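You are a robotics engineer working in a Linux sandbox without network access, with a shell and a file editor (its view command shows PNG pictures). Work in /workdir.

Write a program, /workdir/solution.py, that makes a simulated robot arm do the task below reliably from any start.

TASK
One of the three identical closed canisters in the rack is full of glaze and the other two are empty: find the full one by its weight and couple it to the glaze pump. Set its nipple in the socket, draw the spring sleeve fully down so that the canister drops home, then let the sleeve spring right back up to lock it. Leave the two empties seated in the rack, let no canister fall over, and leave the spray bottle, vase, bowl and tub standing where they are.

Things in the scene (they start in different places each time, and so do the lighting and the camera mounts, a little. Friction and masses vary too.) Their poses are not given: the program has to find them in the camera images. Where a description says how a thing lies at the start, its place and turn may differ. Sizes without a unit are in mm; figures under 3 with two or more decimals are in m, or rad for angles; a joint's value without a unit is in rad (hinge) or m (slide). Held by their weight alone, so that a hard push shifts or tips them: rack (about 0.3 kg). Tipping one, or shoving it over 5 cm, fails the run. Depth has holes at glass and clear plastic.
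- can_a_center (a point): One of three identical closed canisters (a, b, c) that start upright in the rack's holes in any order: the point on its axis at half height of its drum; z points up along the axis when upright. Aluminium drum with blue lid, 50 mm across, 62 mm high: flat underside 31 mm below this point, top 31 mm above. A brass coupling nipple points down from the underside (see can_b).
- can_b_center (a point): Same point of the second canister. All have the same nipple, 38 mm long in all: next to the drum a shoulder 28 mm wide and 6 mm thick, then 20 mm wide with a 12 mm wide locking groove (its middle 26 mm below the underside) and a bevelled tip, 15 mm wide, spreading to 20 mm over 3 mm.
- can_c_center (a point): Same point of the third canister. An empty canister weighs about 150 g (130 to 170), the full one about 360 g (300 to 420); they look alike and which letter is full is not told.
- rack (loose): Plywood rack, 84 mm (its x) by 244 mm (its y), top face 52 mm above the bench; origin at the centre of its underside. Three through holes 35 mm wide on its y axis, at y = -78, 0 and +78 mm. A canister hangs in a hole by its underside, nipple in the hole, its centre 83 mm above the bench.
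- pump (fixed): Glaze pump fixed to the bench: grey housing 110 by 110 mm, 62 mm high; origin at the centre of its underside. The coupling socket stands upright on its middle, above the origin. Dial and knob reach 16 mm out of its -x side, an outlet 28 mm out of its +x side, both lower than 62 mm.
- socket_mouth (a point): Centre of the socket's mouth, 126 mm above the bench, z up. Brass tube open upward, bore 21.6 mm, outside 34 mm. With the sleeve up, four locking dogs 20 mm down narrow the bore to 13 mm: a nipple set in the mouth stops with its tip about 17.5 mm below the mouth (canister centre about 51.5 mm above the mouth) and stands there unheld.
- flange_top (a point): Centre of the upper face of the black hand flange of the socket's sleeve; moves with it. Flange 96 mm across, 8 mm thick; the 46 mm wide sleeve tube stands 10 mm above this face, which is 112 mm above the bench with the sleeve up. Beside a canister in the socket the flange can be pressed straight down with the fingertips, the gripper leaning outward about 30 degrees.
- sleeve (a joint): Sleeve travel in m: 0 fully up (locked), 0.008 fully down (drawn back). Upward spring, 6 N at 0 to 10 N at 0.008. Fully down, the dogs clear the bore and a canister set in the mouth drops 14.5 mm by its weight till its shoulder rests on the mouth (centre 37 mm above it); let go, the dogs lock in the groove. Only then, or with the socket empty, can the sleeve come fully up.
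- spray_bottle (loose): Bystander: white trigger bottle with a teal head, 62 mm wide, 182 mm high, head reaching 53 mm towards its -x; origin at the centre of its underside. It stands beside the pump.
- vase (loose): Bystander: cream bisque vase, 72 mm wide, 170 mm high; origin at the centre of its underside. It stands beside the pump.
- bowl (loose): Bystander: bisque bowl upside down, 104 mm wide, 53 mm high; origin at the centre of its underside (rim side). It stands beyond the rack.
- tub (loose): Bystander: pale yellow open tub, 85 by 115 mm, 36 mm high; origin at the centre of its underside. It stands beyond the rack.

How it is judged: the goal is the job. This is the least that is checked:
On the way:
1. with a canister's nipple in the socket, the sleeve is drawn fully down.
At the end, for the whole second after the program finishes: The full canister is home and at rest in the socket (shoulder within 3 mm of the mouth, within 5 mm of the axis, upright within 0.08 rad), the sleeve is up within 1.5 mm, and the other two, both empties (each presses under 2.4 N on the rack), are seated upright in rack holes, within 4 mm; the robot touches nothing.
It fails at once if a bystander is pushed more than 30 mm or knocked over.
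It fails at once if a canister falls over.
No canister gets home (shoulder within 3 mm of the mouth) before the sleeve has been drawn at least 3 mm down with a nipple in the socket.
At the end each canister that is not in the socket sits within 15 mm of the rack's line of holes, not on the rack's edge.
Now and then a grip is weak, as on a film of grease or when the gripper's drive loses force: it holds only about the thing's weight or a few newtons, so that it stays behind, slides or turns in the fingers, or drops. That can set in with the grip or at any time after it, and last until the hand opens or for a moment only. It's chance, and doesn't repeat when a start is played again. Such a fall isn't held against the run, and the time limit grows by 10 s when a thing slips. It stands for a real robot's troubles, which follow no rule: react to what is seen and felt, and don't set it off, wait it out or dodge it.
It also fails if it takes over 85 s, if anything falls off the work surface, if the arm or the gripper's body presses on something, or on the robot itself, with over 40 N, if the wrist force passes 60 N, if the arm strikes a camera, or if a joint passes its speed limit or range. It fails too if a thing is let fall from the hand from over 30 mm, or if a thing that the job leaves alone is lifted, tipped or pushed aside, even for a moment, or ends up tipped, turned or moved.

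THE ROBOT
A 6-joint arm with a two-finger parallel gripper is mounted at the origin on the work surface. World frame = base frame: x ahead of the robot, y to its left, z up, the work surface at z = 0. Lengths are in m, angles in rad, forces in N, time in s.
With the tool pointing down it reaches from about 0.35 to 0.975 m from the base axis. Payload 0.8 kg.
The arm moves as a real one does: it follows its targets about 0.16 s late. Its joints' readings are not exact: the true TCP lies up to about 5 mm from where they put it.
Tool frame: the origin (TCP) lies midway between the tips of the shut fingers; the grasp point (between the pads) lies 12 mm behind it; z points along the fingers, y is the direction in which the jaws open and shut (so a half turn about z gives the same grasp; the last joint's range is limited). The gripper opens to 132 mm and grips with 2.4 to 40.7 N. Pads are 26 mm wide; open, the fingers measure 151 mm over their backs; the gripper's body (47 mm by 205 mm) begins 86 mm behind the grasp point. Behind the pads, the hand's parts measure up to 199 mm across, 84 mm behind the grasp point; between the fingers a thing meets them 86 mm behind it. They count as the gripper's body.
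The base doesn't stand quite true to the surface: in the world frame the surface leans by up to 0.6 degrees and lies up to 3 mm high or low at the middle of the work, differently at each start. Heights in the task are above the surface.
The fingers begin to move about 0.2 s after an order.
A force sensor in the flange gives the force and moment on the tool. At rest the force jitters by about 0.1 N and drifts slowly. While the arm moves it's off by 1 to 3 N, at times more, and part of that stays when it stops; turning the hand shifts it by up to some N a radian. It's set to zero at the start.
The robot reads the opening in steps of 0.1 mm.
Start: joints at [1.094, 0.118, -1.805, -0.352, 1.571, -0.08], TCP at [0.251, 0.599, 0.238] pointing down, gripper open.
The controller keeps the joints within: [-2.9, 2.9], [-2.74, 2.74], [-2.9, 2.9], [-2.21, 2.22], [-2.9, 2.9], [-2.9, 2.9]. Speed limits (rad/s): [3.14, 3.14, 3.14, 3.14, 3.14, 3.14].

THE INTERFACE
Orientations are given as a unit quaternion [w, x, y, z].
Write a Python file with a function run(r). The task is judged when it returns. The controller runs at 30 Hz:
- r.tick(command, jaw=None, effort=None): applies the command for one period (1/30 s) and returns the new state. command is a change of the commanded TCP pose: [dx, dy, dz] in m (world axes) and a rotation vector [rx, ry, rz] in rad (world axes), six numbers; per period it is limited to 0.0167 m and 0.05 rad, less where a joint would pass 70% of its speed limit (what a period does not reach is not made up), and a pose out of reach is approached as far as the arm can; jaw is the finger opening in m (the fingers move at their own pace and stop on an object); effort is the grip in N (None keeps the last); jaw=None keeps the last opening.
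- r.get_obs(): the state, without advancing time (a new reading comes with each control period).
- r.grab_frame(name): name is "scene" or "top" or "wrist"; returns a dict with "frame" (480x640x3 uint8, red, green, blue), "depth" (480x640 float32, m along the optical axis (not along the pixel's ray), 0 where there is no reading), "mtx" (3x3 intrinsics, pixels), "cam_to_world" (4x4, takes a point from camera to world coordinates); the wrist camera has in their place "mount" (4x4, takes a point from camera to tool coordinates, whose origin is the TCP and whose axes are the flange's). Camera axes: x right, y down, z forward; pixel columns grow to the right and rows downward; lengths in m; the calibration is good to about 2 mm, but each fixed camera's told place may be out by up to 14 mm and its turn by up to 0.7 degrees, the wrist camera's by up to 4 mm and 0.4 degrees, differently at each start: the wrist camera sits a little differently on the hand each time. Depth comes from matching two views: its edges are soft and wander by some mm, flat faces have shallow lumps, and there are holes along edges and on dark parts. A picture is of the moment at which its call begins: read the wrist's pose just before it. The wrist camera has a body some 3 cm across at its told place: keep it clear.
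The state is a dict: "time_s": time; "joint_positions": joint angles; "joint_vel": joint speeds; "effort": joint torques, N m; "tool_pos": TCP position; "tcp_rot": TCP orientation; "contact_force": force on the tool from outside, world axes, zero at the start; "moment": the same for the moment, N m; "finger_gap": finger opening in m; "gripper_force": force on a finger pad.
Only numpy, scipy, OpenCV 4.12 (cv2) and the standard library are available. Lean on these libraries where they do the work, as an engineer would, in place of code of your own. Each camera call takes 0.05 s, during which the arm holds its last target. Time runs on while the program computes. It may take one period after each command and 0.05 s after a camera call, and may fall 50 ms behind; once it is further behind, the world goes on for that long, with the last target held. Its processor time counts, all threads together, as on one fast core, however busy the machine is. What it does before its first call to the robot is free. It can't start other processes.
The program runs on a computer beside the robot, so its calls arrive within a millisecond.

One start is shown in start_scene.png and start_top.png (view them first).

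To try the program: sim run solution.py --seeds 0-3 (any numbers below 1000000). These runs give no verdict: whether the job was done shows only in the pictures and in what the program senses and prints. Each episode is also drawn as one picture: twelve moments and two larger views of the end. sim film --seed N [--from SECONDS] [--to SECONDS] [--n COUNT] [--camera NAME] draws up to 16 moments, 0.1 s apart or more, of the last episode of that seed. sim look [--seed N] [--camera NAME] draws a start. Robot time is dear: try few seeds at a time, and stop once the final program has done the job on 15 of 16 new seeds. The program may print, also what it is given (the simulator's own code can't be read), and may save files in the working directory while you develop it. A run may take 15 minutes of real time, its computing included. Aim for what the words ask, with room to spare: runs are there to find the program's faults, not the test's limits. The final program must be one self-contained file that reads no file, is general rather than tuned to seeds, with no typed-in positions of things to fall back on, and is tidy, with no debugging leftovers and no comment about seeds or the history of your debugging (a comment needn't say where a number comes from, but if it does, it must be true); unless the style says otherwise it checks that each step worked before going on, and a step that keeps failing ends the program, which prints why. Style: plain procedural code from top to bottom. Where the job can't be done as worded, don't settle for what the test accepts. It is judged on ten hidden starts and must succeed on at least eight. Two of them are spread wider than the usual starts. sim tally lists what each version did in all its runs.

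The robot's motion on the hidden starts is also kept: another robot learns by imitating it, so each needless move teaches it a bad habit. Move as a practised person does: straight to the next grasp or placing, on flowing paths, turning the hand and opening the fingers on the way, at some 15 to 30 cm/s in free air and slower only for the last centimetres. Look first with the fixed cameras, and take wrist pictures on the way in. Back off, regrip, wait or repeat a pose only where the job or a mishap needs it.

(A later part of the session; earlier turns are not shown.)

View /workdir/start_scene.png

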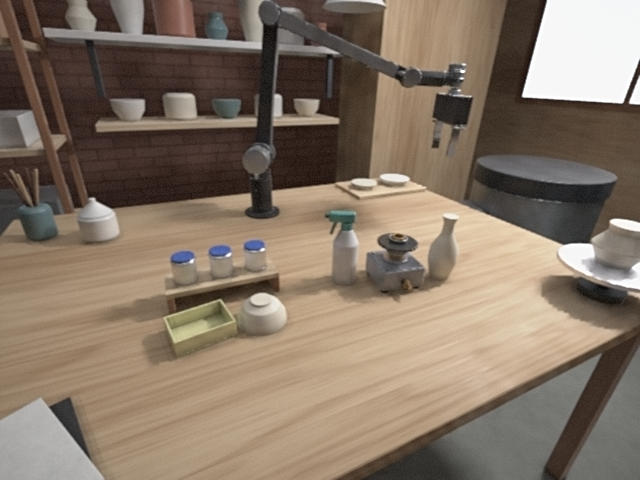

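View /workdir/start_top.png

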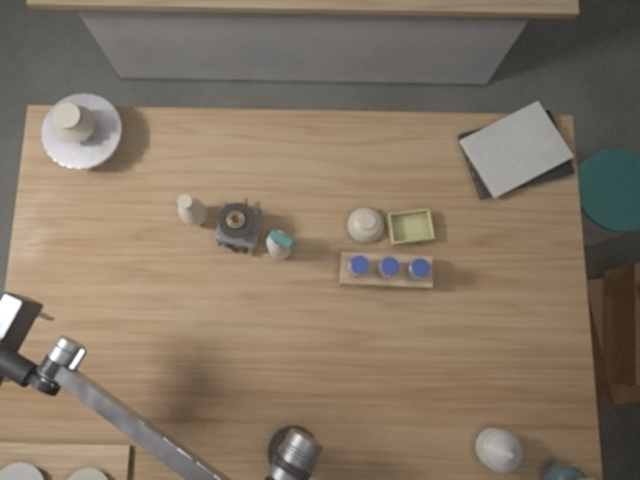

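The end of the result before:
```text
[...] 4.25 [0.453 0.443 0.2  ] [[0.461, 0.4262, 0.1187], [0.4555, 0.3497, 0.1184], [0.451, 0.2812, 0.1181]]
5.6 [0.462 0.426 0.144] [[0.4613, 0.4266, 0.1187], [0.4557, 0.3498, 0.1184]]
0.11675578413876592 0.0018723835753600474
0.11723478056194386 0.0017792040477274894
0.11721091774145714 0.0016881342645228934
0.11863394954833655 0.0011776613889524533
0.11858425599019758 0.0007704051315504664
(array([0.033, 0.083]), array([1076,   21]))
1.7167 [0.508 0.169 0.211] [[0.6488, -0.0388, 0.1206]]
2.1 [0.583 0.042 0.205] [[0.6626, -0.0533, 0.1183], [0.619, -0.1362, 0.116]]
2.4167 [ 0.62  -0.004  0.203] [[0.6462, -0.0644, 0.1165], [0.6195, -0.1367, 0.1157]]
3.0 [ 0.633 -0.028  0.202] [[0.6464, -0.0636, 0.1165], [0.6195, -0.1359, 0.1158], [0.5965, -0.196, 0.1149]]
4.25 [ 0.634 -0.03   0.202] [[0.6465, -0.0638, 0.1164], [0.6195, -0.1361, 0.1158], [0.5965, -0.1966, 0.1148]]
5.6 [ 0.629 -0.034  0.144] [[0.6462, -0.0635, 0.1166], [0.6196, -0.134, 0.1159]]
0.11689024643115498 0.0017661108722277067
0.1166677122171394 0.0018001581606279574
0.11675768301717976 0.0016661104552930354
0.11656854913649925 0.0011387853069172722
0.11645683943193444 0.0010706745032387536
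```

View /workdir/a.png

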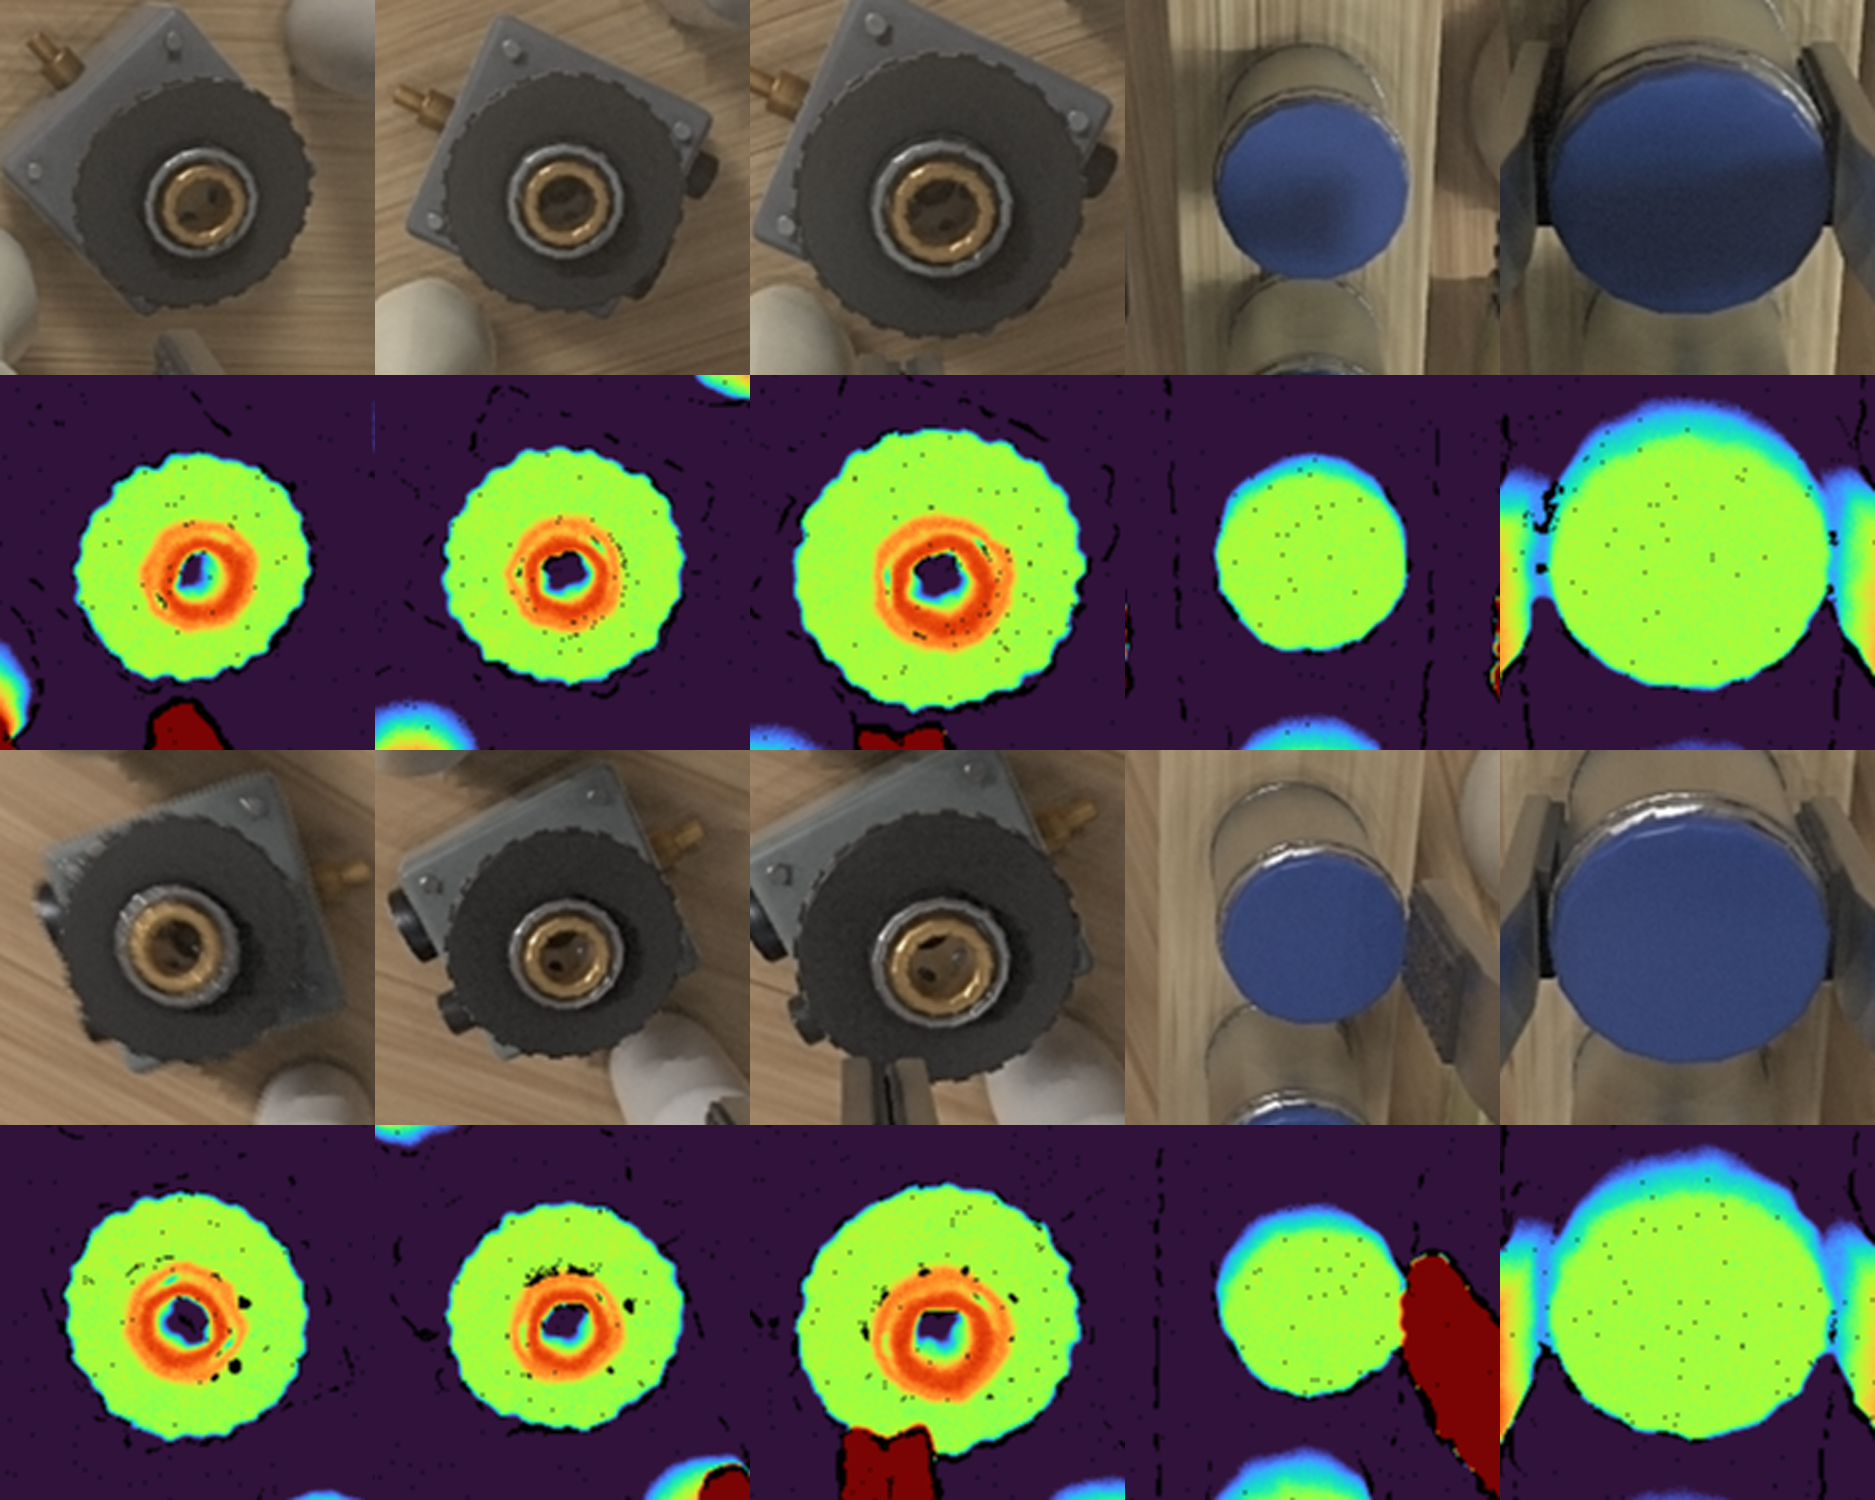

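```bash
cd /workdir; cat > solution.py <<'E'
"""Find the full canister by its weight and couple it to the glaze pump.

The hand straddles the row of canisters and hefts one after another. It carries
the heavy one to the socket and stands it there. The open fingers then lean
outward, slide down both sides of the canister and press the sleeve's flange.
"""
from collections import deque
from itertools import combinations
from types import SimpleNamespace

import cv2
import numpy as np
from scipy.optimize import least_squares
from scipy.spatial.transform import Rotation

# The things (m, N).
LID_RADIUS = 0.0235         # the blue part of the lid
DRUM_WIDTH = 0.050
DRUM_HEIGHT = 0.062
CAN_LENGTH = 0.100          # lid to the nipple's tip
HOLE_PITCH = 0.078
LID_IN_RACK = 0.114         # heights above the bench
FLANGE_HEIGHT = 0.112
TALLEST = 0.182
MOUTH_OVER_FLANGE = 0.014
FLANGE_RADIUS = 0.048
MOUTH_RADIUS = 0.017
DOG_DEPTH = 0.0175          # the tip's depth in a locked socket
LID_HOME = 0.068            # lid above the mouth once the canister is home
SLEEVE_TRAVEL = 0.008
SURELY_EMPTY = 2.1
SURELY_FULL = 2.5

# The robot and how it is moved (m, rad, N, s).
DT = 1 / 30
START_POS = np.array([0.251, 0.599, 0.238])
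START_YAW = 1.174
MAX_STEP = 0.0165
MAX_TURN = 0.049
INNER_REACH = 0.40
FAST, BRISK, SLOW = 0.28, 0.16, 0.04
TURN_RATE = 1.2
SMOOTHING = np.hanning(14)[1:-1] / np.hanning(14).sum()
GRIP = 30.0
GRIP_DEPTH = 0.045          # fingertips below the lid
ROW_GAP = 0.080             # opening with which the fingers pass along the row
PRESS_GAP = 0.063           # opening with which they pass down to the flange
HEFT = 0.005                # a lift that keeps the shoulder in the rack's hole
PRESS_LEAN = np.radians(33)
PRESS_FORCE = 16.0
PAD_HALF_WIDTH = 0.013
TRIES = 4
UP = np.array([0.0, 0.0, 1.0])


class StepFailed(Exception):
    """A step keeps failing; the message says why."""


# ---------------------------------------------------------------- geometry

def unit(v):
    return v / np.linalg.norm(v)


def level(v):
    return v * [1.0, 1.0, 0.0]


def bearing(v):
    return np.arctan2(v[1], v[0])


def heading(yaw):
    return np.array([np.cos(yaw), np.sin(yaw), 0.0])


def hand_rot(yaw, lean=0.0):
    """Fingers down, camera side towards yaw, wrist leaning to that side."""
    return Rotation.from_euler("ZYX", [yaw, lean, np.pi])


def fit_circle(xy, radius, start):
    """Centre of a circle of known radius, and the share of it that the outline covers."""
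    def misfit(c):
        return np.linalg.norm(xy - c, axis=1) - radius

    centre = start
    for scale in (0.003, 0.0007):
        centre = least_squares(misfit, centre, loss="cauchy", f_scale=scale, max_nfev=15).x
    on = xy[np.abs(misfit(centre)) < 0.002] - centre
    sectors = np.floor(np.arctan2(on[:, 1], on[:, 0]) / (np.pi / 8))
    return centre, len(np.unique(sectors)) / 16


def fit_plane(points):
    """A point on the plane through the points and its normal, pointing up."""
    middle = points.mean(axis=0)
    normal = np.linalg.eigh(np.cov((points - middle).T))[1][:, 0]
    return middle, normal * np.sign(normal[2])


# ---------------------------------------------------------------- motion

def make_arm(r):
    """The arm is led by an aim point; the command is a moving average of the aim."""
    rot = hand_rot(START_YAW)
    return SimpleNamespace(
        r=r, obs=r.get_obs(), aim=START_POS, aim_rot=rot, sent=START_POS, sent_rot=rot,
        trail=deque([(START_POS, rot)] * len(SMOOTHING), maxlen=len(SMOOTHING)),
        forces=deque(maxlen=8), jaw=None)


def tool_pose(arm):
    return np.array(arm.obs["tool_pos"]), Rotation.from_quat(np.roll(arm.obs["tcp_rot"], -1))


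def tick(arm):
    arm.trail.append((arm.aim, arm.aim_rot))
    positions, rots = zip(*arm.trail)
    step = SMOOTHING @ np.array(positions) - arm.sent
    turn = (Rotation.concatenate(rots).mean(SMOOTHING) * arm.sent_rot.inv()).as_rotvec()
    step *= MAX_STEP / max(MAX_STEP, np.linalg.norm(step))
    turn *= MAX_TURN / max(MAX_TURN, np.linalg.norm(turn))
    arm.sent = arm.sent + step
    arm.sent_rot = Rotation.from_rotvec(turn) * arm.sent_rot
    arm.obs = arm.r.tick([*step, *turn], arm.jaw, GRIP)
    arm.forces.append(arm.obs["contact_force"][2])


def lift_force(arm, periods=8):
    """Mean upward force on the hand over the last periods."""
    return float(np.mean(list(arm.forces)[-periods:]))


def go(arm, goal, rot=None, speed=FAST, until=None):
    """Lead the aim to a pose; the hand flows on into the next move. True if `until` came true."""
    start, start_rot = arm.aim, arm.aim_rot
    turn = np.zeros(3) if rot is None else (rot * start_rot.inv()).as_rotvec()
    seconds = max(np.linalg.norm(goal - start) / speed, np.linalg.norm(turn) / TURN_RATE)
    inner = min(INNER_REACH, np.hypot(*start[:2]), np.hypot(*goal[:2]))
    for share in np.linspace(0, 1, max(1, round(seconds / DT)) + 1)[1:]:
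        aim = start + share * (goal - start)
        aim[:2] *= max(1.0, inner / np.hypot(*aim[:2]))
        arm.aim, arm.aim_rot = aim, Rotation.from_rotvec(share * turn) * start_rot
        tick(arm)
        if until is not None and until():
            return True
    return False


def wait(arm, seconds, until=None):
    """Keep the aim for at most this long. True if `until` came true."""
    for _ in range(round(seconds / DT)):
        tick(arm)
        if until is not None and until():
            return True
    return False


def halt(arm):
    """Stop the command where it is now."""
    arm.aim, arm.aim_rot = arm.sent, arm.sent_rot
    arm.trail.extend([(arm.aim, arm.aim_rot)] * len(SMOOTHING))


def arrive(arm, tolerance):
    """Wait until the hand has caught up with the aim."""
    return wait(arm, 1.2, lambda: np.linalg.norm(tool_pose(arm)[0] - arm.aim) < tolerance)


def push_down(arm, distance, unloaded, force):
    """Go slowly down until the upward force has grown by `force`. True if it did."""
    def pressing():
        return lift_force(arm, 2) - unloaded > force

    met = go(arm, arm.aim - distance * UP, speed=SLOW, until=pressing) or wait(arm, 0.6, pressing)
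    halt(arm)
    return met


def open_fingers(arm, gap):
    arm.jaw = gap
    if not wait(arm, 1.5, lambda: arm.obs["finger_gap"] > DRUM_WIDTH + 0.004):
        raise StepFailed("the fingers do not open")


# ---------------------------------------------------------------- pictures

def make_view(frame, cam_to_world):
    return SimpleNamespace(rgb=frame["frame"], depth=frame["depth"], mtx=np.array(frame["mtx"]),
                           rot=cam_to_world[:3, :3], eye=cam_to_world[:3, 3])


def fixed_view(arm, name):
    frame = arm.r.grab_frame(name)
    return make_view(frame, np.array(frame["cam_to_world"]))


def wrist_view(arm):
    """A wrist picture. The command first runs ahead to bridge the time that it takes."""
    arm.trail.append((arm.aim, arm.aim_rot))
    tick(arm)
    pos, rot = tool_pose(arm)
    frame = arm.r.grab_frame("wrist")
    tool = np.eye(4)
    tool[:3, :3], tool[:3, 3] = rot.as_matrix(), pos
    view = make_view(frame, tool @ np.array(frame["mount"]))
    view.tool_pos, view.tool_rot = pos, rot
    return view


def rays(view, u, v):
    return np.stack([u, v, np.ones_like(u)], axis=-1) @ (view.rot @ np.linalg.inv(view.mtx)).T


def points_at(view, mask):
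    """World points and pixel indices of the masked pixels that have depth."""
    v, u = np.nonzero((mask > 0) & (view.depth > 0))
    return view.eye + rays(view, u, v) * view.depth[v, u, None], (v, u)


def outline_on_plane(view, mask, point, normal):
    """The outline of the mask's largest patch, cast onto a plane."""
    contours = cv2.findContours(mask, cv2.RETR_EXTERNAL, cv2.CHAIN_APPROX_NONE)[0]
    pixels = max(contours, key=cv2.contourArea)[:, 0]
    d = rays(view, pixels[:, 0], pixels[:, 1])
    return view.eye + d * ((point - view.eye) @ normal / (d @ normal))[:, None]


def disc_mask(view, centre, radius):
    """Pixels that show a level disc."""
    rim = centre + radius * np.array([heading(a) for a in np.linspace(0, 2 * np.pi, 24)])
    uvw = (rim - view.eye) @ view.rot @ view.mtx.T
    mask = np.zeros(view.depth.shape, np.uint8)
    if np.all(uvw[:, 2] > 0.02):
        cv2.fillConvexPoly(mask, np.round(uvw[:, :2] / uvw[:, 2:]).astype(np.int32), 1)
    return mask


def blue_patches(view, min_area):
    hsv = cv2.cvtColor(cv2.blur(view.rgb, (3, 3)), cv2.COLOR_RGB2HSV)
    count, labels, stats, _ = cv2.connectedComponentsWithStats(
        cv2.inRange(hsv, (102, 70, 20), (132, 255, 255)))
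    return [(labels == i).astype(np.uint8) for i in range(1, count)
            if stats[i, cv2.CC_STAT_AREA] >= min_area]


def find_lids(view, near, reach):
    """(centre, normal) of each lid within reach of a point in a wrist picture, nearest first."""
    lids = []
    for patch in blue_patches(view, 300):
        face, _ = points_at(view, cv2.erode(patch, np.ones((7, 7), np.uint8)))
        if len(face) < 60 or np.linalg.norm(face.mean(axis=0) - near) > reach:
            continue
        point, normal = fit_plane(face)
        across = unit(np.cross(normal, view.rot[:, 1]))
        axes = np.array([across, np.cross(normal, across)])
        rim = (outline_on_plane(view, patch, point, normal) - point) @ axes.T
        centre, cover = fit_circle(rim[::2], LID_RADIUS, np.zeros(2))
        if cover > 0.55:
            lids.append((point + centre @ axes, normal))
    return sorted(lids, key=lambda lid: np.linalg.norm(lid[0] - near))


def find_flange(view, guess):
    """Centre of the flange's upper face in a wrist picture, or None."""
    points, pixels = points_at(view, disc_mask(view, guess, 0.09))
    heights = points[np.abs(points[:, 2] - guess[2]) < 0.02, 2]
    if len(heights) < 500:
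        return None
    counts, edges = np.histogram(heights, bins=16)
    z = np.median(heights[np.abs(heights - edges[np.argmax(counts)]) < 0.005])
    flat = np.abs(points[:, 2] - z) < 0.003
    mask = np.zeros(view.depth.shape, np.uint8)
    mask[pixels] = flat
    rim = outline_on_plane(view, mask, z * UP, UP)[::2, :2]
    centre, cover = fit_circle(rim, FLANGE_RADIUS, rim.mean(axis=0))
    return np.array([*centre, z]) if cover > 0.4 else None


def find_mouth(view, guess):
    """Centre of the socket's mouth from its brass ring in a wrist picture, or None."""
    flange = find_flange(view, guess - MOUTH_OVER_FLANGE * UP)
    if flange is None:
        return None
    mouth = flange + MOUTH_OVER_FLANGE * UP
    red, _, blue = cv2.split(view.rgb)
    warmth = cv2.subtract(red, blue)
    inside = disc_mask(view, mouth, MOUTH_RADIUS + 0.005) > 0
    if inside.sum() < 300:
        return None
    brass = (inside & (warmth > 0.55 * np.percentile(warmth[inside], 85))).astype(np.uint8)
    brass = cv2.morphologyEx(brass, cv2.MORPH_CLOSE, np.ones((3, 3), np.uint8))
    if brass.sum() < 100:
        return None
    # The outline includes the near side of the tube, which stands 4 mm out of the sleeve.
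    rim = outline_on_plane(view, brass, mouth - 0.002 * UP, UP)[:, :2]
    centre, cover = fit_circle(rim, MOUTH_RADIUS, mouth[:2])
    return np.array([*centre, mouth[2]]) if cover > 0.8 else None


def bench_points(view):
    """Points of a fixed camera within the arm's reach, z above the bench, and their pixels."""
    points, (v, u) = points_at(view, np.ones(view.depth.shape))
    near = (points[:, 0] > 0.1) & (np.hypot(points[:, 0], points[:, 1]) < 1.0)
    points, v, u = points[near], v[near], u[near]
    sample = points[::15]
    point, normal = np.zeros(3), UP
    for band in (0.04, 0.015, 0.007):
        point, normal = fit_plane(sample[np.abs((sample - point) @ normal) < band])
    points[:, 2] = (points - point) @ normal
    return points, (v, u)


def locate_row(view, points, pixels):
    """The three lids in a fixed camera's picture, from left to right, or None."""
    lids = []
    for patch in blue_patches(view, 40):
        own = points[patch[pixels] > 0]
        if len(own) > 20 and abs(np.median(own[:, 2]) - LID_IN_RACK) < 0.025:
            lids.append([*np.median(own[:, :2], axis=0), LID_IN_RACK])
    for trio in combinations(sorted(lids, key=bearing, reverse=True), 3):
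        row = np.array(trio)
        pitches = np.linalg.norm(np.diff(row, axis=0), axis=1)
        if np.all(np.abs(pitches - HOLE_PITCH) < 0.015):
            return row
    return None


def locate_socket(view, points, pixels):
    """The socket's mouth, as the middle of the dark disc at the flange's height, or None."""
    cell, size = 0.005, 400
    at_height = np.abs(points[:, 2] - FLANGE_HEIGHT - 0.004) < 0.015
    colours = view.rgb[pixels].astype(int)
    dark = (colours.max(axis=1) < 0.7 * np.median(colours.max(axis=1))) & (np.ptp(colours, axis=1) < 30)
    cells = (points[at_height & dark, :2] / cell + size / 2).astype(int)
    grid = np.zeros((size, size), np.float32)
    grid[cells[:, 0], cells[:, 1]] = 1
    radius = np.hypot(*np.mgrid[-16:17, -16:17]) * cell
    face = (radius > 0.024) & (radius < FLANGE_RADIUS)
    around = (radius > FLANGE_RADIUS + 0.008) & (radius < 0.08)
    score = cv2.filter2D(grid, -1, face / face.sum() - 2 * around / around.sum())
    best = np.array(np.unravel_index(np.argmax(score), score.shape))
    if score.max() < 0.3:
        return None
    return np.array([*(best + 0.5 - size / 2) * cell, FLANGE_HEIGHT + MOUTH_OVER_FLANGE])


def press_yaw(mouth, points):
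    """The side, about away from the base, on which the leaning hand clears the tall things."""
    tall = points[(points[:, 2] > 0.14) & (np.linalg.norm(level(points - mouth), axis=1) < 0.35)]
    best_score, best_yaw = -np.inf, None
    for swing in np.radians(np.arange(-80, 81, 5)):
        yaw = bearing(mouth) + swing
        tips = press_point(mouth, yaw) - SLEEVE_TRAVEL * UP
        local = hand_rot(yaw, PRESS_LEAN).inv().apply(tall - tips)
        room = 0.04
        for middle, half in (([0, 0, -0.16], [0.024, 0.103, 0.064]),       # gripper's body
                             ([0, 0, -0.05], [0.014, 0.065, 0.05]),        # fingers
                             ([0.06, 0, -0.17], [0.04, 0.03, 0.025])):     # camera
            outside = np.maximum(np.abs(local - middle) - half, 0)
            room = np.linalg.norm(outside, axis=1).min(initial=room)
        score = room - 0.005 * abs(swing)
        if score > best_score:
            best_score, best_yaw = score, yaw
    return best_yaw


def press_point(mouth, yaw):
    """Where the TCP is when the leaning fingertips' lower corners touch the flange."""
    corner = mouth - MOUTH_OVER_FLANGE * UP + 0.018 * heading(yaw)
    return corner - hand_rot(yaw, PRESS_LEAN).apply([PAD_HALF_WIDTH, 0, 0])


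# ---------------------------------------------------------------- the job's steps

def survey(arm):
    """Rough places of the lids and the socket from the fixed cameras."""
    job = SimpleNamespace(row=None, mouth=None, yaw=None, midline=0.0)
    for name in ("top", "scene", "top"):
        view = fixed_view(arm, name)
        points, pixels = bench_points(view)
        if job.row is None:
            job.row = locate_row(view, points, pixels)
        if job.mouth is None:
            job.mouth = locate_socket(view, points, pixels)
            if job.mouth is not None:
                job.yaw = press_yaw(job.mouth, points)
        if job.row is not None and job.mouth is not None:
            return job
    raise StepFailed("the fixed cameras do not show " + ("the rack" if job.row is None else "the pump"))


def row_rot(job):
    """The hand's turn with the jaws across the row."""
    return hand_rot(bearing(job.row[0] - job.row[2]))


def grasp_point(job, lid):
    """The TCP for a grasp; `midline` is where the wrist camera sees the middle of the jaws."""
    return lid - row_rot(job).apply([0, job.midline, -GRIP_DEPTH])


def refine_row(arm, job):
    """Fit the row to the lids in a wrist picture. True if any was seen."""
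    seen = {}
    for centre, _ in find_lids(wrist_view(arm), job.row[1], 0.14):
        distances = np.linalg.norm(job.row - centre, axis=1)
        if distances.min() < HOLE_PITCH / 2:
            seen[int(np.argmin(distances))] = centre
    if not seen:
        return False
    first, last = min(seen), max(seen)
    along = unit(seen[last] - seen[first] if last > first else job.row[2] - job.row[0])
    origin = np.mean([centre - k * HOLE_PITCH * along for k, centre in seen.items()], axis=0)
    job.row = np.array([seen.get(k, origin + k * HOLE_PITCH * along) for k in range(3)])
    return True


def reach_row(arm, job, k):
    """Come down over canister k with open fingers, taking pictures on the way in."""
    arm.jaw = ROW_GAP
    over = level(job.row[k]) + (TALLEST + 0.045) * UP
    back = level(arm.aim - over)
    go(arm, over + back * min(1.0, 0.03 / np.linalg.norm(back)), row_rot(job))
    go(arm, job.row[k] + 0.08 * UP, speed=BRISK)
    refine_row(arm, job)
    go(arm, job.row[k] + 0.04 * UP, row_rot(job), BRISK)
    if not any(refine_row(arm, job) for _ in range(TRIES)):
        raise StepFailed("the wrist camera does not find the lids")
    go(arm, grasp_point(job, job.row[k]) + (GRIP_DEPTH + 0.02) * UP, row_rot(job), BRISK)


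def held_can(arm):
    """The canister between the fingers (lid in world and tool frame, axis in tool frame), or None."""
    view = wrist_view(arm)
    lids = find_lids(view, view.tool_pos + view.tool_rot.apply([0, 0, -0.03]), 0.05)
    if not lids or abs(arm.obs["finger_gap"] - DRUM_WIDTH) > 0.005:
        return None
    centre, normal = lids[0]
    axis = view.tool_rot.inv().apply(normal)
    # The pads square the drum to the jaws; a slight tilt is only noise in the depth.
    axis = unit(axis * [1, 0, 1]) if abs(axis[0]) > 0.04 else -UP
    return SimpleNamespace(world=centre, lid=view.tool_rot.inv().apply(centre - view.tool_pos),
                           axis=axis, view=view)


def heft(arm, job, k):
    """Grip canister k and lift it a little. Its weight, or None if it did not come along."""
    go(arm, grasp_point(job, job.row[k]), row_rot(job), BRISK)
    arrive(arm, 0.003)
    arm.jaw = DRUM_WIDTH - 0.02
    wait(arm, 0.23)
    unloaded = lift_force(arm, 6)
    wait(arm, 1.0, lambda: arm.obs["finger_gap"] < DRUM_WIDTH + 0.002)
    before = held_can(arm)
    if before is None:
        return None
    job.midline = before.lid[1]
    floor = before.view.tool_pos[2]
    go(arm, level(job.row[k] - row_rot(job).apply(before.lid)) + (floor + HEFT) * UP, speed=BRISK)
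    wait(arm, 1.5, lambda: tool_pose(arm)[0][2] > floor + 0.5 * HEFT)
    wait(arm, 0.33)
    weight = unloaded - lift_force(arm)
    after = held_can(arm)
    if after is None or np.linalg.norm(after.lid - before.lid) > 0.002:
        return None
    return weight if after.world[2] - before.world[2] > 0.0015 else None


def set_down(arm, job, k):
    """Seat the canister in hand in hole k and let go."""
    seat = job.row[k]
    can = held_can(arm)
    for _ in range(TRIES):
        if can is None or can.world[2] < seat[2] + 0.002:
            open_fingers(arm, ROW_GAP)
            return
        goal = seat - arm.aim_rot.apply(can.lid)
        if np.linalg.norm(level(can.world - seat)) > 0.003:
            go(arm, goal + 0.008 * UP, speed=SLOW)
            arrive(arm, 0.0015)
        go(arm, goal - 0.002 * UP, speed=SLOW)
        wait(arm, 0.9, lambda: tool_pose(arm)[0][2] < goal[2] + 0.001)
        can = held_can(arm)
    raise StepFailed(f"canister {k + 1} does not seat in the rack")


def pick_full(arm, job, order):
    """Heft the canisters in turn and keep the full one in hand. Its place in the row."""
    for k in order:
        for _ in range(TRIES):
            weight = heft(arm, job, k)
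            print(f"canister {k + 1}:", "slipped" if weight is None else f"{weight:.2f} N")
            if weight is not None and weight > SURELY_FULL:
                return k
            set_down(arm, job, k)
            if weight is not None and weight < SURELY_EMPTY:
                break
        else:
            raise StepFailed(f"canister {k + 1} gives no clear weight")
    raise StepFailed("none of the canisters is heavy enough to be full")


def upright_rot(can, yaw):
    """The hand's turn that holds the canister upright."""
    return hand_rot(yaw, -np.arctan2(can.axis[0], -can.axis[2]))


def tcp_for_tip(can, rot, tip):
    return tip - rot.apply(can.lid - CAN_LENGTH * can.axis)


def carry(arm, job, k):
    """Draw the canister out of the rack and bring it over the socket. The canister, or None."""
    seat = job.row[k]
    rot = hand_rot(job.yaw)
    high = (TALLEST + 0.025 + CAN_LENGTH - GRIP_DEPTH + seat[2] - LID_IN_RACK) * UP
    way = unit(level(job.mouth - seat))
    go(arm, arm.aim + 0.045 * UP, speed=BRISK)
    go(arm, arm.aim + 0.075 * UP)
    start_rot = arm.aim_rot
    go(arm, level(seat) + 0.05 * way + high,
       Rotation.from_rotvec(0.25 * (rot * start_rot.inv()).as_rotvec()) * start_rot)
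    go(arm, level(job.mouth) - 0.08 * way + high, rot)
    can, found = None, False
    for short in (0.05, 0.015):
        go(arm, level(job.mouth) - short * way + high, speed=BRISK)
        can = held_can(arm)
        if can is None:
            return None
        mouth = find_mouth(can.view, job.mouth)
        print("mouth", mouth, can.lid, can.axis)
        if mouth is not None:
            job.mouth, found = mouth, True
    if not found:
        raise StepFailed("the wrist camera does not find the socket")
    return can


def insert(arm, job, can):
    """Stand the nipple in the socket, trying round the mouth if it lands on the rim."""
    for offset in [np.zeros(3)] + [0.0035 * heading(a) for a in np.radians([0, 180, 60, 240, 120, 300])]:
        rot = upright_rot(can, job.yaw)
        go(arm, tcp_for_tip(can, rot, job.mouth + offset + 0.045 * UP), rot, BRISK)
        go(arm, tcp_for_tip(can, rot, job.mouth + offset + 0.008 * UP), rot, BRISK)
        wait(arm, 1.0, lambda: np.linalg.norm(level(tool_pose(arm)[0] - arm.aim)) < 0.0012)
        push_down(arm, 0.008 + DOG_DEPTH + 0.008, lift_force(arm), 5.0)
        can = held_can(arm)
        if can is None:
            return False
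        depth = job.mouth[2] + CAN_LENGTH - can.world[2]
        print("depth", depth, can.world - job.mouth)
        if depth > DOG_DEPTH - 0.005:
            return True
    raise StepFailed("the nipple does not go into the socket")


def work_sleeve(arm, job):
    """Press the flange fully down on both sides of the canister, let it up and check the result."""
    rot = hand_rot(job.yaw, PRESS_LEAN)
    touch = press_point(job.mouth, job.yaw) - rot.apply([0, job.midline, 0])
    open_fingers(arm, PRESS_GAP)
    for attempt in range(TRIES):
        go(arm, touch + 0.012 * UP, rot, BRISK)
        arrive(arm, 0.006)
        push_down(arm, 0.06, lift_force(arm, 4), PRESS_FORCE + 4 * attempt)
        wait(arm, 0.35)
        print("pressed", tool_pose(arm)[0] - touch)
        go(arm, touch + 0.01 * UP, speed=BRISK)
        go(arm, touch + rot.apply([0, 0, -0.1]), speed=BRISK)
        arrive(arm, 0.01)
        view = wrist_view(arm)
        lids = find_lids(view, job.mouth + LID_HOME * UP, 0.05)
        flange = find_flange(view, job.mouth - MOUTH_OVER_FLANGE * UP)
        print("end", lids and lids[0][0] - job.mouth, flange is not None and flange - job.mouth)
        if not lids:
            raise StepFailed("the canister is no longer in the socket")
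        if lids[0][0][2] - job.mouth[2] < LID_HOME + 0.004:
            return
    raise StepFailed("the canister does not drop home")


def run(r):
    arm = make_arm(r)
    try:
        job = survey(arm)
        rough = job.row.mean(axis=0)
        reach_row(arm, job, 0)
        job.mouth = job.mouth + job.row.mean(axis=0) - rough
        k = pick_full(arm, job, [0, 1, 2])
        can = carry(arm, job, k)
        if can is None or not insert(arm, job, can):
            raise StepFailed("the canister was lost")
        work_sleeve(arm, job)
        print("the full canister is coupled")
    except StepFailed as why:
        halt(arm)
        print("stopped:", why)
E
cat > wrap.py <<'E'

_run=run
def run(r):
    import pickle,sys,time,traceback
    log=[];pics=[];S={}
    def tag():
        f=sys._getframe(2);n=[]
        while f: 
            if f.f_code.co_name not in('tick','go','wait','arrive','wrist_view','held_can','<genexpr>','<lambda>'): return f.f_code.co_name
            f=f.f_back
    class W:
        def get_obs(s): return r.get_obs()
        def tick(s,c,j=None,e=None):
            a=sys._getframe(1).f_locals['arm']
            if 'HOOK' in globals(): c,j,e=HOOK(c,j,e,tag(),r.get_obs(),S)
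            o=r.tick(c,j,e);log.append(dict(o,cmd=a.sent.copy(),cq=a.sent_rot.as_quat(),tag=tag()));return o
        def grab_frame(s,n):
            o=r.get_obs();f=r.grab_frame(n);pics.append(dict(f,obs=o,tag=tag(),name=n));return f
    try: _run(W())
    except Exception: print(traceback.format_exc())
    fn='d/r%d.pkl'%(int(time.time()*10)%1000000);print(fn,'t=%.1f'%r.get_obs()['time_s'])
    pickle.dump((log,pics),open(fn,'wb'))
E
cat > off.py <<'E'
import pickle,glob,time,numpy as np
from solution import *
import solution as S
np.set_printoptions(precision=4,suppress=True)
def wv(f):
    o=f['obs'];T=np.eye(4);R=Rotation.from_quat(np.roll(o['tcp_rot'],-1));T[:3,:3]=R.as_matrix();T[:3,3]=o['tool_pos']
    v=make_view(f,T@np.array(f['mount']));v.tool_pos=T[:3,3];v.tool_rot=R;return v
if __name__=='__main__':
  for fn in sorted(glob.glob('d/s*.pkl')):
    d=pickle.load(open(fn,'rb'))
    for n in('top','scene'):
        t=time.process_time();v=make_view(d[n],np.array(d[n]['cam_to_world']));p,px=bench_points(v);row=locate_row(v,p,px);m=locate_socket(v,p,px)
        y=m is not None and np.degrees(press_yaw(m,p)-bearing(m))
        print(n,row is not None and row[:,:2].ravel(),m,y,round(time.process_time()-t,3))
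  for fn,g in(('d/e6.pkl',[.49,-.1,.126]),('d/e7.pkl',[.63,.23,.126])):
    l,p=pickle.load(open(fn,'rb'))
    for f in p[:9]:
        v=wv(f);t=time.process_time();L=find_lids(v,v.tool_pos,.3);print(f['tag'],[(a,b) for a,b in L],round(time.process_time()-t,3))
    for f in p[-5:]:
        v=wv(f);t=time.process_time();print(find_mouth(v,np.array(g)),round(time.process_time()-t,3),find_flange(v,np.array(g)-.014*UP),v.eye-g)
E
OMP_NUM_THREADS=1 python3 off.py
```

```text
top [0.4532 0.4418 0.4473 0.3638 0.4422 0.2862] [ 0.3975 -0.1375  0.126 ] 50.00000000000001 0.128
scene [0.4774 0.4121 0.4725 0.3344 0.4698 0.2578] [ 0.4125 -0.1575  0.126 ] 45.0 0.107
top [0.5597 0.2208 0.5406 0.1481 0.5198 0.0736] [ 0.4275 -0.2325  0.126 ] 14.999999999999998 0.114
scene [0.5709 0.2278 0.5447 0.1594 0.5261 0.0819] [ 0.4275 -0.2225  0.126 ] 25.0 0.107
top [ 0.652  -0.059   0.625  -0.1316  0.5987 -0.2056] [0.6375 0.2425 0.126 ] -55.0 0.104
scene [ 0.6448 -0.0609  0.6167 -0.1323  0.5912 -0.2041] [0.6175 0.2475 0.126 ] -55.0 0.096
top [ 0.417  -0.1621  0.4309 -0.2375  0.4432 -0.3139] [0.5375 0.2825 0.126 ] -75.0 0.108
scene [ 0.4226 -0.1676  0.4362 -0.2419  0.4539 -0.3186] [0.5275 0.2825 0.126 ] -70.0 0.097
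top [0.5532 0.4397 0.5252 0.368  0.4966 0.2951] [ 0.5875 -0.2325  0.126 ] 0.0 0.1
scene [0.556  0.4259 0.5261 0.3607 0.5042 0.2863] [ 0.5925 -0.2375  0.126 ] 0.0 0.096
top [ 0.6342 -0.1595  0.6117 -0.2341  0.5926 -0.3088] [0.5075 0.2075 0.126 ] -59.99999999999999 0.1
scene [ 0.6476 -0.1653  0.6268 -0.2383  0.6101 -0.313 ] [0.5075 0.2075 0.126 ] 20.0 0.087
app [(array([0.4601, 0.4266, 0.1193]), array([-0.0307,  0.0138,  0.9994])), (array([0.4543, 0.3495, 0.1181]), array([ 0.0075, -0.0278,  0.9996]))] 0.023
app [(array([0.4601, 0.4262, 0.1186]), array([ 0.0164, -0.0036,  0.9999])), (array([0.4546, 0.3494, 0.1184]), array([ 0.0067, -0.0046,  1.    ]))] 0.031
app [(array([0.4604, 0.426 , 0.1187]), array([ 0.0103, -0.0042,  0.9999])), (array([0.4551, 0.3492, 0.1184]), array([ 0.0127, -0.0029,  0.9999])), (array([0.4505, 0.275 , 0.1184]), array([ 0.0067, -0.07  ,  0.9975]))] 0.029
app [(array([0.4605, 0.426 , 0.1187]), array([ 0.0095, -0.0034,  0.9999])), (array([0.4553, 0.3489, 0.1185]), array([ 0.0176, -0.009 ,  0.9998]))] 0.029
app [(array([0.4605, 0.426 , 0.1187]), array([ 0.0078, -0.0037,  1.    ])), (array([0.4551, 0.3489, 0.1185]), array([ 0.0106, -0.0037,  0.9999]))] 0.029
over0 [(array([0.4611, 0.426 , 0.1187]), array([ 0.006 , -0.0066,  1.    ])), (array([0.4556, 0.349 , 0.1185]), array([ 0.0045, -0.005 ,  1.    ]))] 0.021
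down0 [(array([0.4613, 0.4264, 0.1186]), array([ 0.0086, -0.0042,  1.    ]))] 0.012
close0 [(array([0.4589, 0.4263, 0.1186]), array([ 0.0079, -0.0068,  0.9999]))] 0.012
lift0 [(array([0.458 , 0.4271, 0.1305]), array([ 0.0124, -0.0113,  0.9999]))] 0.014
None 0.012 None [-0.0045  0.1808  0.3202]
None 0.014 None [-0.0055  0.0584  0.3237]
None 0.013 None [-0.0161 -0.0217  0.3202]
None 0.015 None [-0.0174 -0.0509  0.3216]
None 0.016 None [-0.0175 -0.0511  0.2617]
app [] 0.005
app [(array([ 0.6189, -0.1366,  0.1162]), array([ 0.0031, -0.0059,  1.    ]))] 0.012
app [(array([ 0.6464, -0.065 ,  0.1166]), array([-0.0157, -0.0057,  0.9999])), (array([ 0.6192, -0.1372,  0.1159]), array([-0.017 , -0.0064,  0.9998]))] 0.021
app [(array([ 0.6461, -0.0643,  0.1166]), array([-0.0135, -0.0084,  0.9999])), (array([ 0.6192, -0.1364,  0.116 ]), array([-0.009 , -0.0064,  0.9999]))] 0.03
app [(array([ 0.6462, -0.0644,  0.1165]), array([-0.0093, -0.017 ,  0.9998])), (array([ 0.6192, -0.1365,  0.1159]), array([-0.0129, -0.0028,  0.9999]))] 0.031
over0 [(array([ 0.646 , -0.0641,  0.1166]), array([-0.0103, -0.0098,  0.9999])), (array([ 0.6193, -0.1347,  0.1161]), array([-0.0084,  0.001 ,  1.    ]))] 0.018
down0 [(array([ 0.6457, -0.0639,  0.1165]), array([-0.0109, -0.0046,  0.9999]))] 0.013
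close0 [(array([ 0.6458, -0.0639,  0.1165]), array([-0.0102, -0.0055,  0.9999]))] 0.013
lift0 [(array([ 0.6458, -0.064 ,  0.1285]), array([-0.0106, -0.0047,  0.9999]))] 0.022
[0.6244 0.2386 0.1309] 0.022 [0.6231 0.2345 0.1169] [ 0.0306 -0.1096  0.3194]
[0.6225 0.2402 0.1309] 0.022 [0.621  0.238  0.1169] [ 0.0468 -0.0179  0.3247]
[0.6213 0.2401 0.1307] 0.024 [0.6201 0.2382 0.1167] [0.0562 0.0406 0.3272]
[0.6212 0.2389 0.1306] 0.024 [0.6203 0.2385 0.1166] [0.0585 0.0711 0.3234]
[0.6212 0.2388 0.1307] 0.021 [0.6214 0.2373 0.1167] [0.059  0.0699 0.2631]
```

```bash
cd /workdir; cat > ed.py <<'E'
s=open('solution.py').read()
def rep(a,b,n=1):
    global s
    assert s.count(a)>=1,a
    s=s.replace(a,b)
def between(a,b,new):
    global s
    i=s.index(a);j=s.index(b,i);s=s[:i]+new+s[j:]
between('def make_arm','def tool_pose','''def make_arm(r):
    """The arm is led by an aim (a point and a turn); the command is the aim's moving average."""
    turn = np.array([START_YAW, 0.0])
    return SimpleNamespace(
        r=r, obs=r.get_obs(), aim=START_POS, aim_turn=turn, sent=START_POS, sent_turn=turn,
        trail=deque([np.r_[START_POS, turn]] * len(SMOOTHING), maxlen=len(SMOOTHING)),
        forces=deque(maxlen=8), jaw=None)


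''')
between('def tick','def lift_force','''def tick(arm):
    arm.trail.append(np.r_[arm.aim, arm.aim_turn])
    step, swing = np.split(SMOOTHING @ np.array(arm.trail) - np.r_[arm.sent, arm.sent_turn], [3])
    step *= MAX_STEP / max(MAX_STEP, np.linalg.norm(step))
    swing *= MAX_SWING / max(MAX_SWING, np.linalg.norm(swing))
    rotvec = (hand_rot(arm.sent_turn + swing) * hand_rot(arm.sent_turn).inv()).as_rotvec()
    arm.sent, arm.sent_turn = arm.sent + step, arm.sent_turn + swing
    arm.obs = arm.r.tick([*step, *rotvec], arm.jaw, GRIP)
    arm.forces.append(arm.obs["contact_force"][2])


''')
rep('MAX_TURN =','MAX_SWING =')
between('def go(','        tick(arm)','''def go(arm, goal, turn=None, speed=FAST, until=None):
    """Lead the aim to a pose; the hand flows on into the next move. True if `until` came true."""
    start, start_turn = arm.aim, arm.aim_turn
    swing = np.zeros(2) if turn is None else turn - start_turn
    seconds = max(np.linalg.norm(goal - start) / speed, np.linalg.norm(swing) / TURN_RATE)
    inner = min(INNER_REACH, np.hypot(*start[:2]), np.hypot(*goal[:2]))
    for share in np.linspace(0, 1, max(1, round(seconds / DT)) + 1)[1:]:
        aim = start + share * (goal - start)
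        aim[:2] *= max(1.0, inner / np.hypot(*aim[:2]))
        arm.aim, arm.aim_turn = aim, start_turn + share * swing
''')
rep('''    arm.aim, arm.aim_rot = arm.sent, arm.sent_rot
    arm.trail.extend([(arm.aim, arm.aim_rot)] * len(SMOOTHING))''','''    arm.aim, arm.aim_turn = arm.sent, arm.sent_turn
    arm.trail.extend([np.r_[arm.aim, arm.aim_turn]] * len(SMOOTHING))''')
rep('arm.trail.append((arm.aim, arm.aim_rot))','arm.trail.append(np.r_[arm.aim, arm.aim_turn])')
between('def hand_rot','def fit_circle','''def hand_rot(turn):
    """A turn is (yaw, lean): fingers down, camera towards yaw, the wrist leaning to that side."""
    return Rotation.from_euler("ZYX", [*turn, np.pi])


def nearest_angle(angle, to, period):
    return angle + period * round((to - angle) / period)


''')
rep('hand_rot(yaw, PRESS_LEAN)','hand_rot((yaw, PRESS_LEAN))')
rep('''            return job
''','''            job.row_yaw = nearest_angle(bearing(job.row[2] - job.row[0]), bearing(job.row[1]), np.pi)
            return job
''')
rep('yaw=None, midline','yaw=None, row_yaw=None, midline')
between('def row_rot','def grasp_point','')
rep('lid - row_rot(job).apply','lid - hand_rot((job.row_yaw, 0)).apply')
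rep('job.row[k] - row_rot(job).apply','job.row[k] - hand_rot(arm.aim_turn).apply')
rep('row_rot(job)','(job.row_yaw, 0)')
rep('''for k in range(3)])
''','''for k in range(3)])
    job.row_yaw = nearest_angle(bearing(along), job.row_yaw, np.pi)
''')
rep('arm.aim_rot.apply','hand_rot(arm.aim_turn).apply')
between('def upright_rot','def carry','''def upright_turn(can, yaw):
    """The hand's turn that holds the canister upright."""
    return yaw, -np.arctan2(can.axis[0], -can.axis[2])


def tcp_for_tip(can, turn, tip):
    return tip - hand_rot(turn).apply(can.lid - CAN_LENGTH * can.axis)


''')
rep('    rot = hand_rot(job.yaw)\n','')
between('    start_rot = arm.aim_rot','    can, found','''    go(arm, level(seat) + 0.05 * way + high, (0.75 * arm.aim_turn[0] + 0.25 * job.yaw, 0))
    go(arm, level(job.mouth) - 0.08 * way + high, (job.yaw, 0))
''')
rep('rot = upright_rot(','turn = upright_turn(')
rep('(can, rot, ','(can, turn, ');rep('UP), rot, BRISK','UP), turn, BRISK')
rep('    rot = hand_rot(job.yaw, PRESS_LEAN)\n','    turn = (job.yaw, PRESS_LEAN)\n    rot = hand_rot(turn)\n')
rep('0.012 * UP, rot,','0.012 * UP, turn,')
open('solution.py','w').write(s)
E
python3 ed.py; sed -i 's/a.sent_rot.as_quat()/hand_rot(a.sent_turn).as_quat()/' wrap.py; sed -i 's/\[.49,-.1,.126\]/[.405,-.15,.126]/' off.py; python3 off.py | grep -v '^[a-z]'
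cat > go.sh <<'E'
cat solution.py wrap.py $2 > dev.py; sim run dev.py --seeds $1
E
sh go.sh 1-2
```

```text
[ 0.4006 -0.1534  0.1302] 0.019 [ 0.3997 -0.1505  0.1162] [0.0805 0.2308 0.3202]
[ 0.4015 -0.1521  0.1307] 0.021 [ 0.4    -0.1503  0.1167] [0.0795 0.1084 0.3237]
[ 0.4024 -0.1514  0.1311] 0.022 [ 0.4014 -0.1505  0.1171] [0.0689 0.0283 0.3202]
[ 0.4028 -0.1512  0.1313] 0.026 [ 0.4013 -0.1511  0.1173] [ 0.0676 -0.0009  0.3216]
[ 0.4027 -0.1516  0.1312] 0.022 [ 0.4019 -0.1507  0.1172] [ 0.0675 -0.0011  0.2617]
[0.6244 0.2386 0.1309] 0.022 [0.6231 0.2345 0.1169] [ 0.0306 -0.1096  0.3194]
[0.6225 0.2402 0.1309] 0.02 [0.621  0.238  0.1169] [ 0.0468 -0.0179  0.3247]
[0.6213 0.2401 0.1307] 0.023 [0.6201 0.2382 0.1167] [0.0562 0.0406 0.3272]
[0.6212 0.2389 0.1306] 0.023 [0.6203 0.2385 0.1166] [0.0585 0.0711 0.3234]
[0.6212 0.2388 0.1307] 0.021 [0.6214 0.2373 0.1167] [0.059  0.0699 0.2631]
seed 1: ran (16.55 s)
  peaks (forces smoothed over 0.04 s; joint_speed as a share of its limit): {'wrist_N': 5.08, 'joint_speed': 0.28}
  printed:
    canister 1: 1.89 N
    canister 2: 1.26 N
    canister 3: 3.66 N
    mouth None [-0.00015889 -0.00276093 -0.0447749 ] [-0. -0. -1.]
    mouth None [-0.00012132 -0.00282974 -0.04477325] [-0. -0. -1.]
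    stopped: the wrist camera does not find the socket
    d/r152437.pkl t=15.2
seed 2: ran (22.4 s)
  peaks (forces smoothed over 0.04 s; joint_speed as a share of its limit): {'wrist_N': 31.23, 'joint_speed': 0.5}
  printed:
    canister 1: 1.84 N
    canister 2: 3.35 N
    mouth [0.62220138 0.24398703 0.13098298] [-0.00326926  0.00021287 -0.04467089] [-0. -0. -1.]
    mouth [0.62169585 0.24453663 0.13094442] [-0.00325145  0.00028041 -0.04467405] [-0. -0. -1.]
    depth 0.017812481611417047 [ 0.00204569 -0.00086951  0.08218752]
    pressed [ 0.00476536  0.00167702 -0.00944503]
    end [ 0.00337691 -0.00414837  0.06992604] [ 0.00302324 -0.00310787 -0.01186262]
    the full canister is coupled
    d/r152620.pkl t=21.1
seed 1 drawn, picture: /workdir/pics/film_10_1.png
seed 2 drawn, picture: /workdir/pics/film_10_2.png
2 run
```

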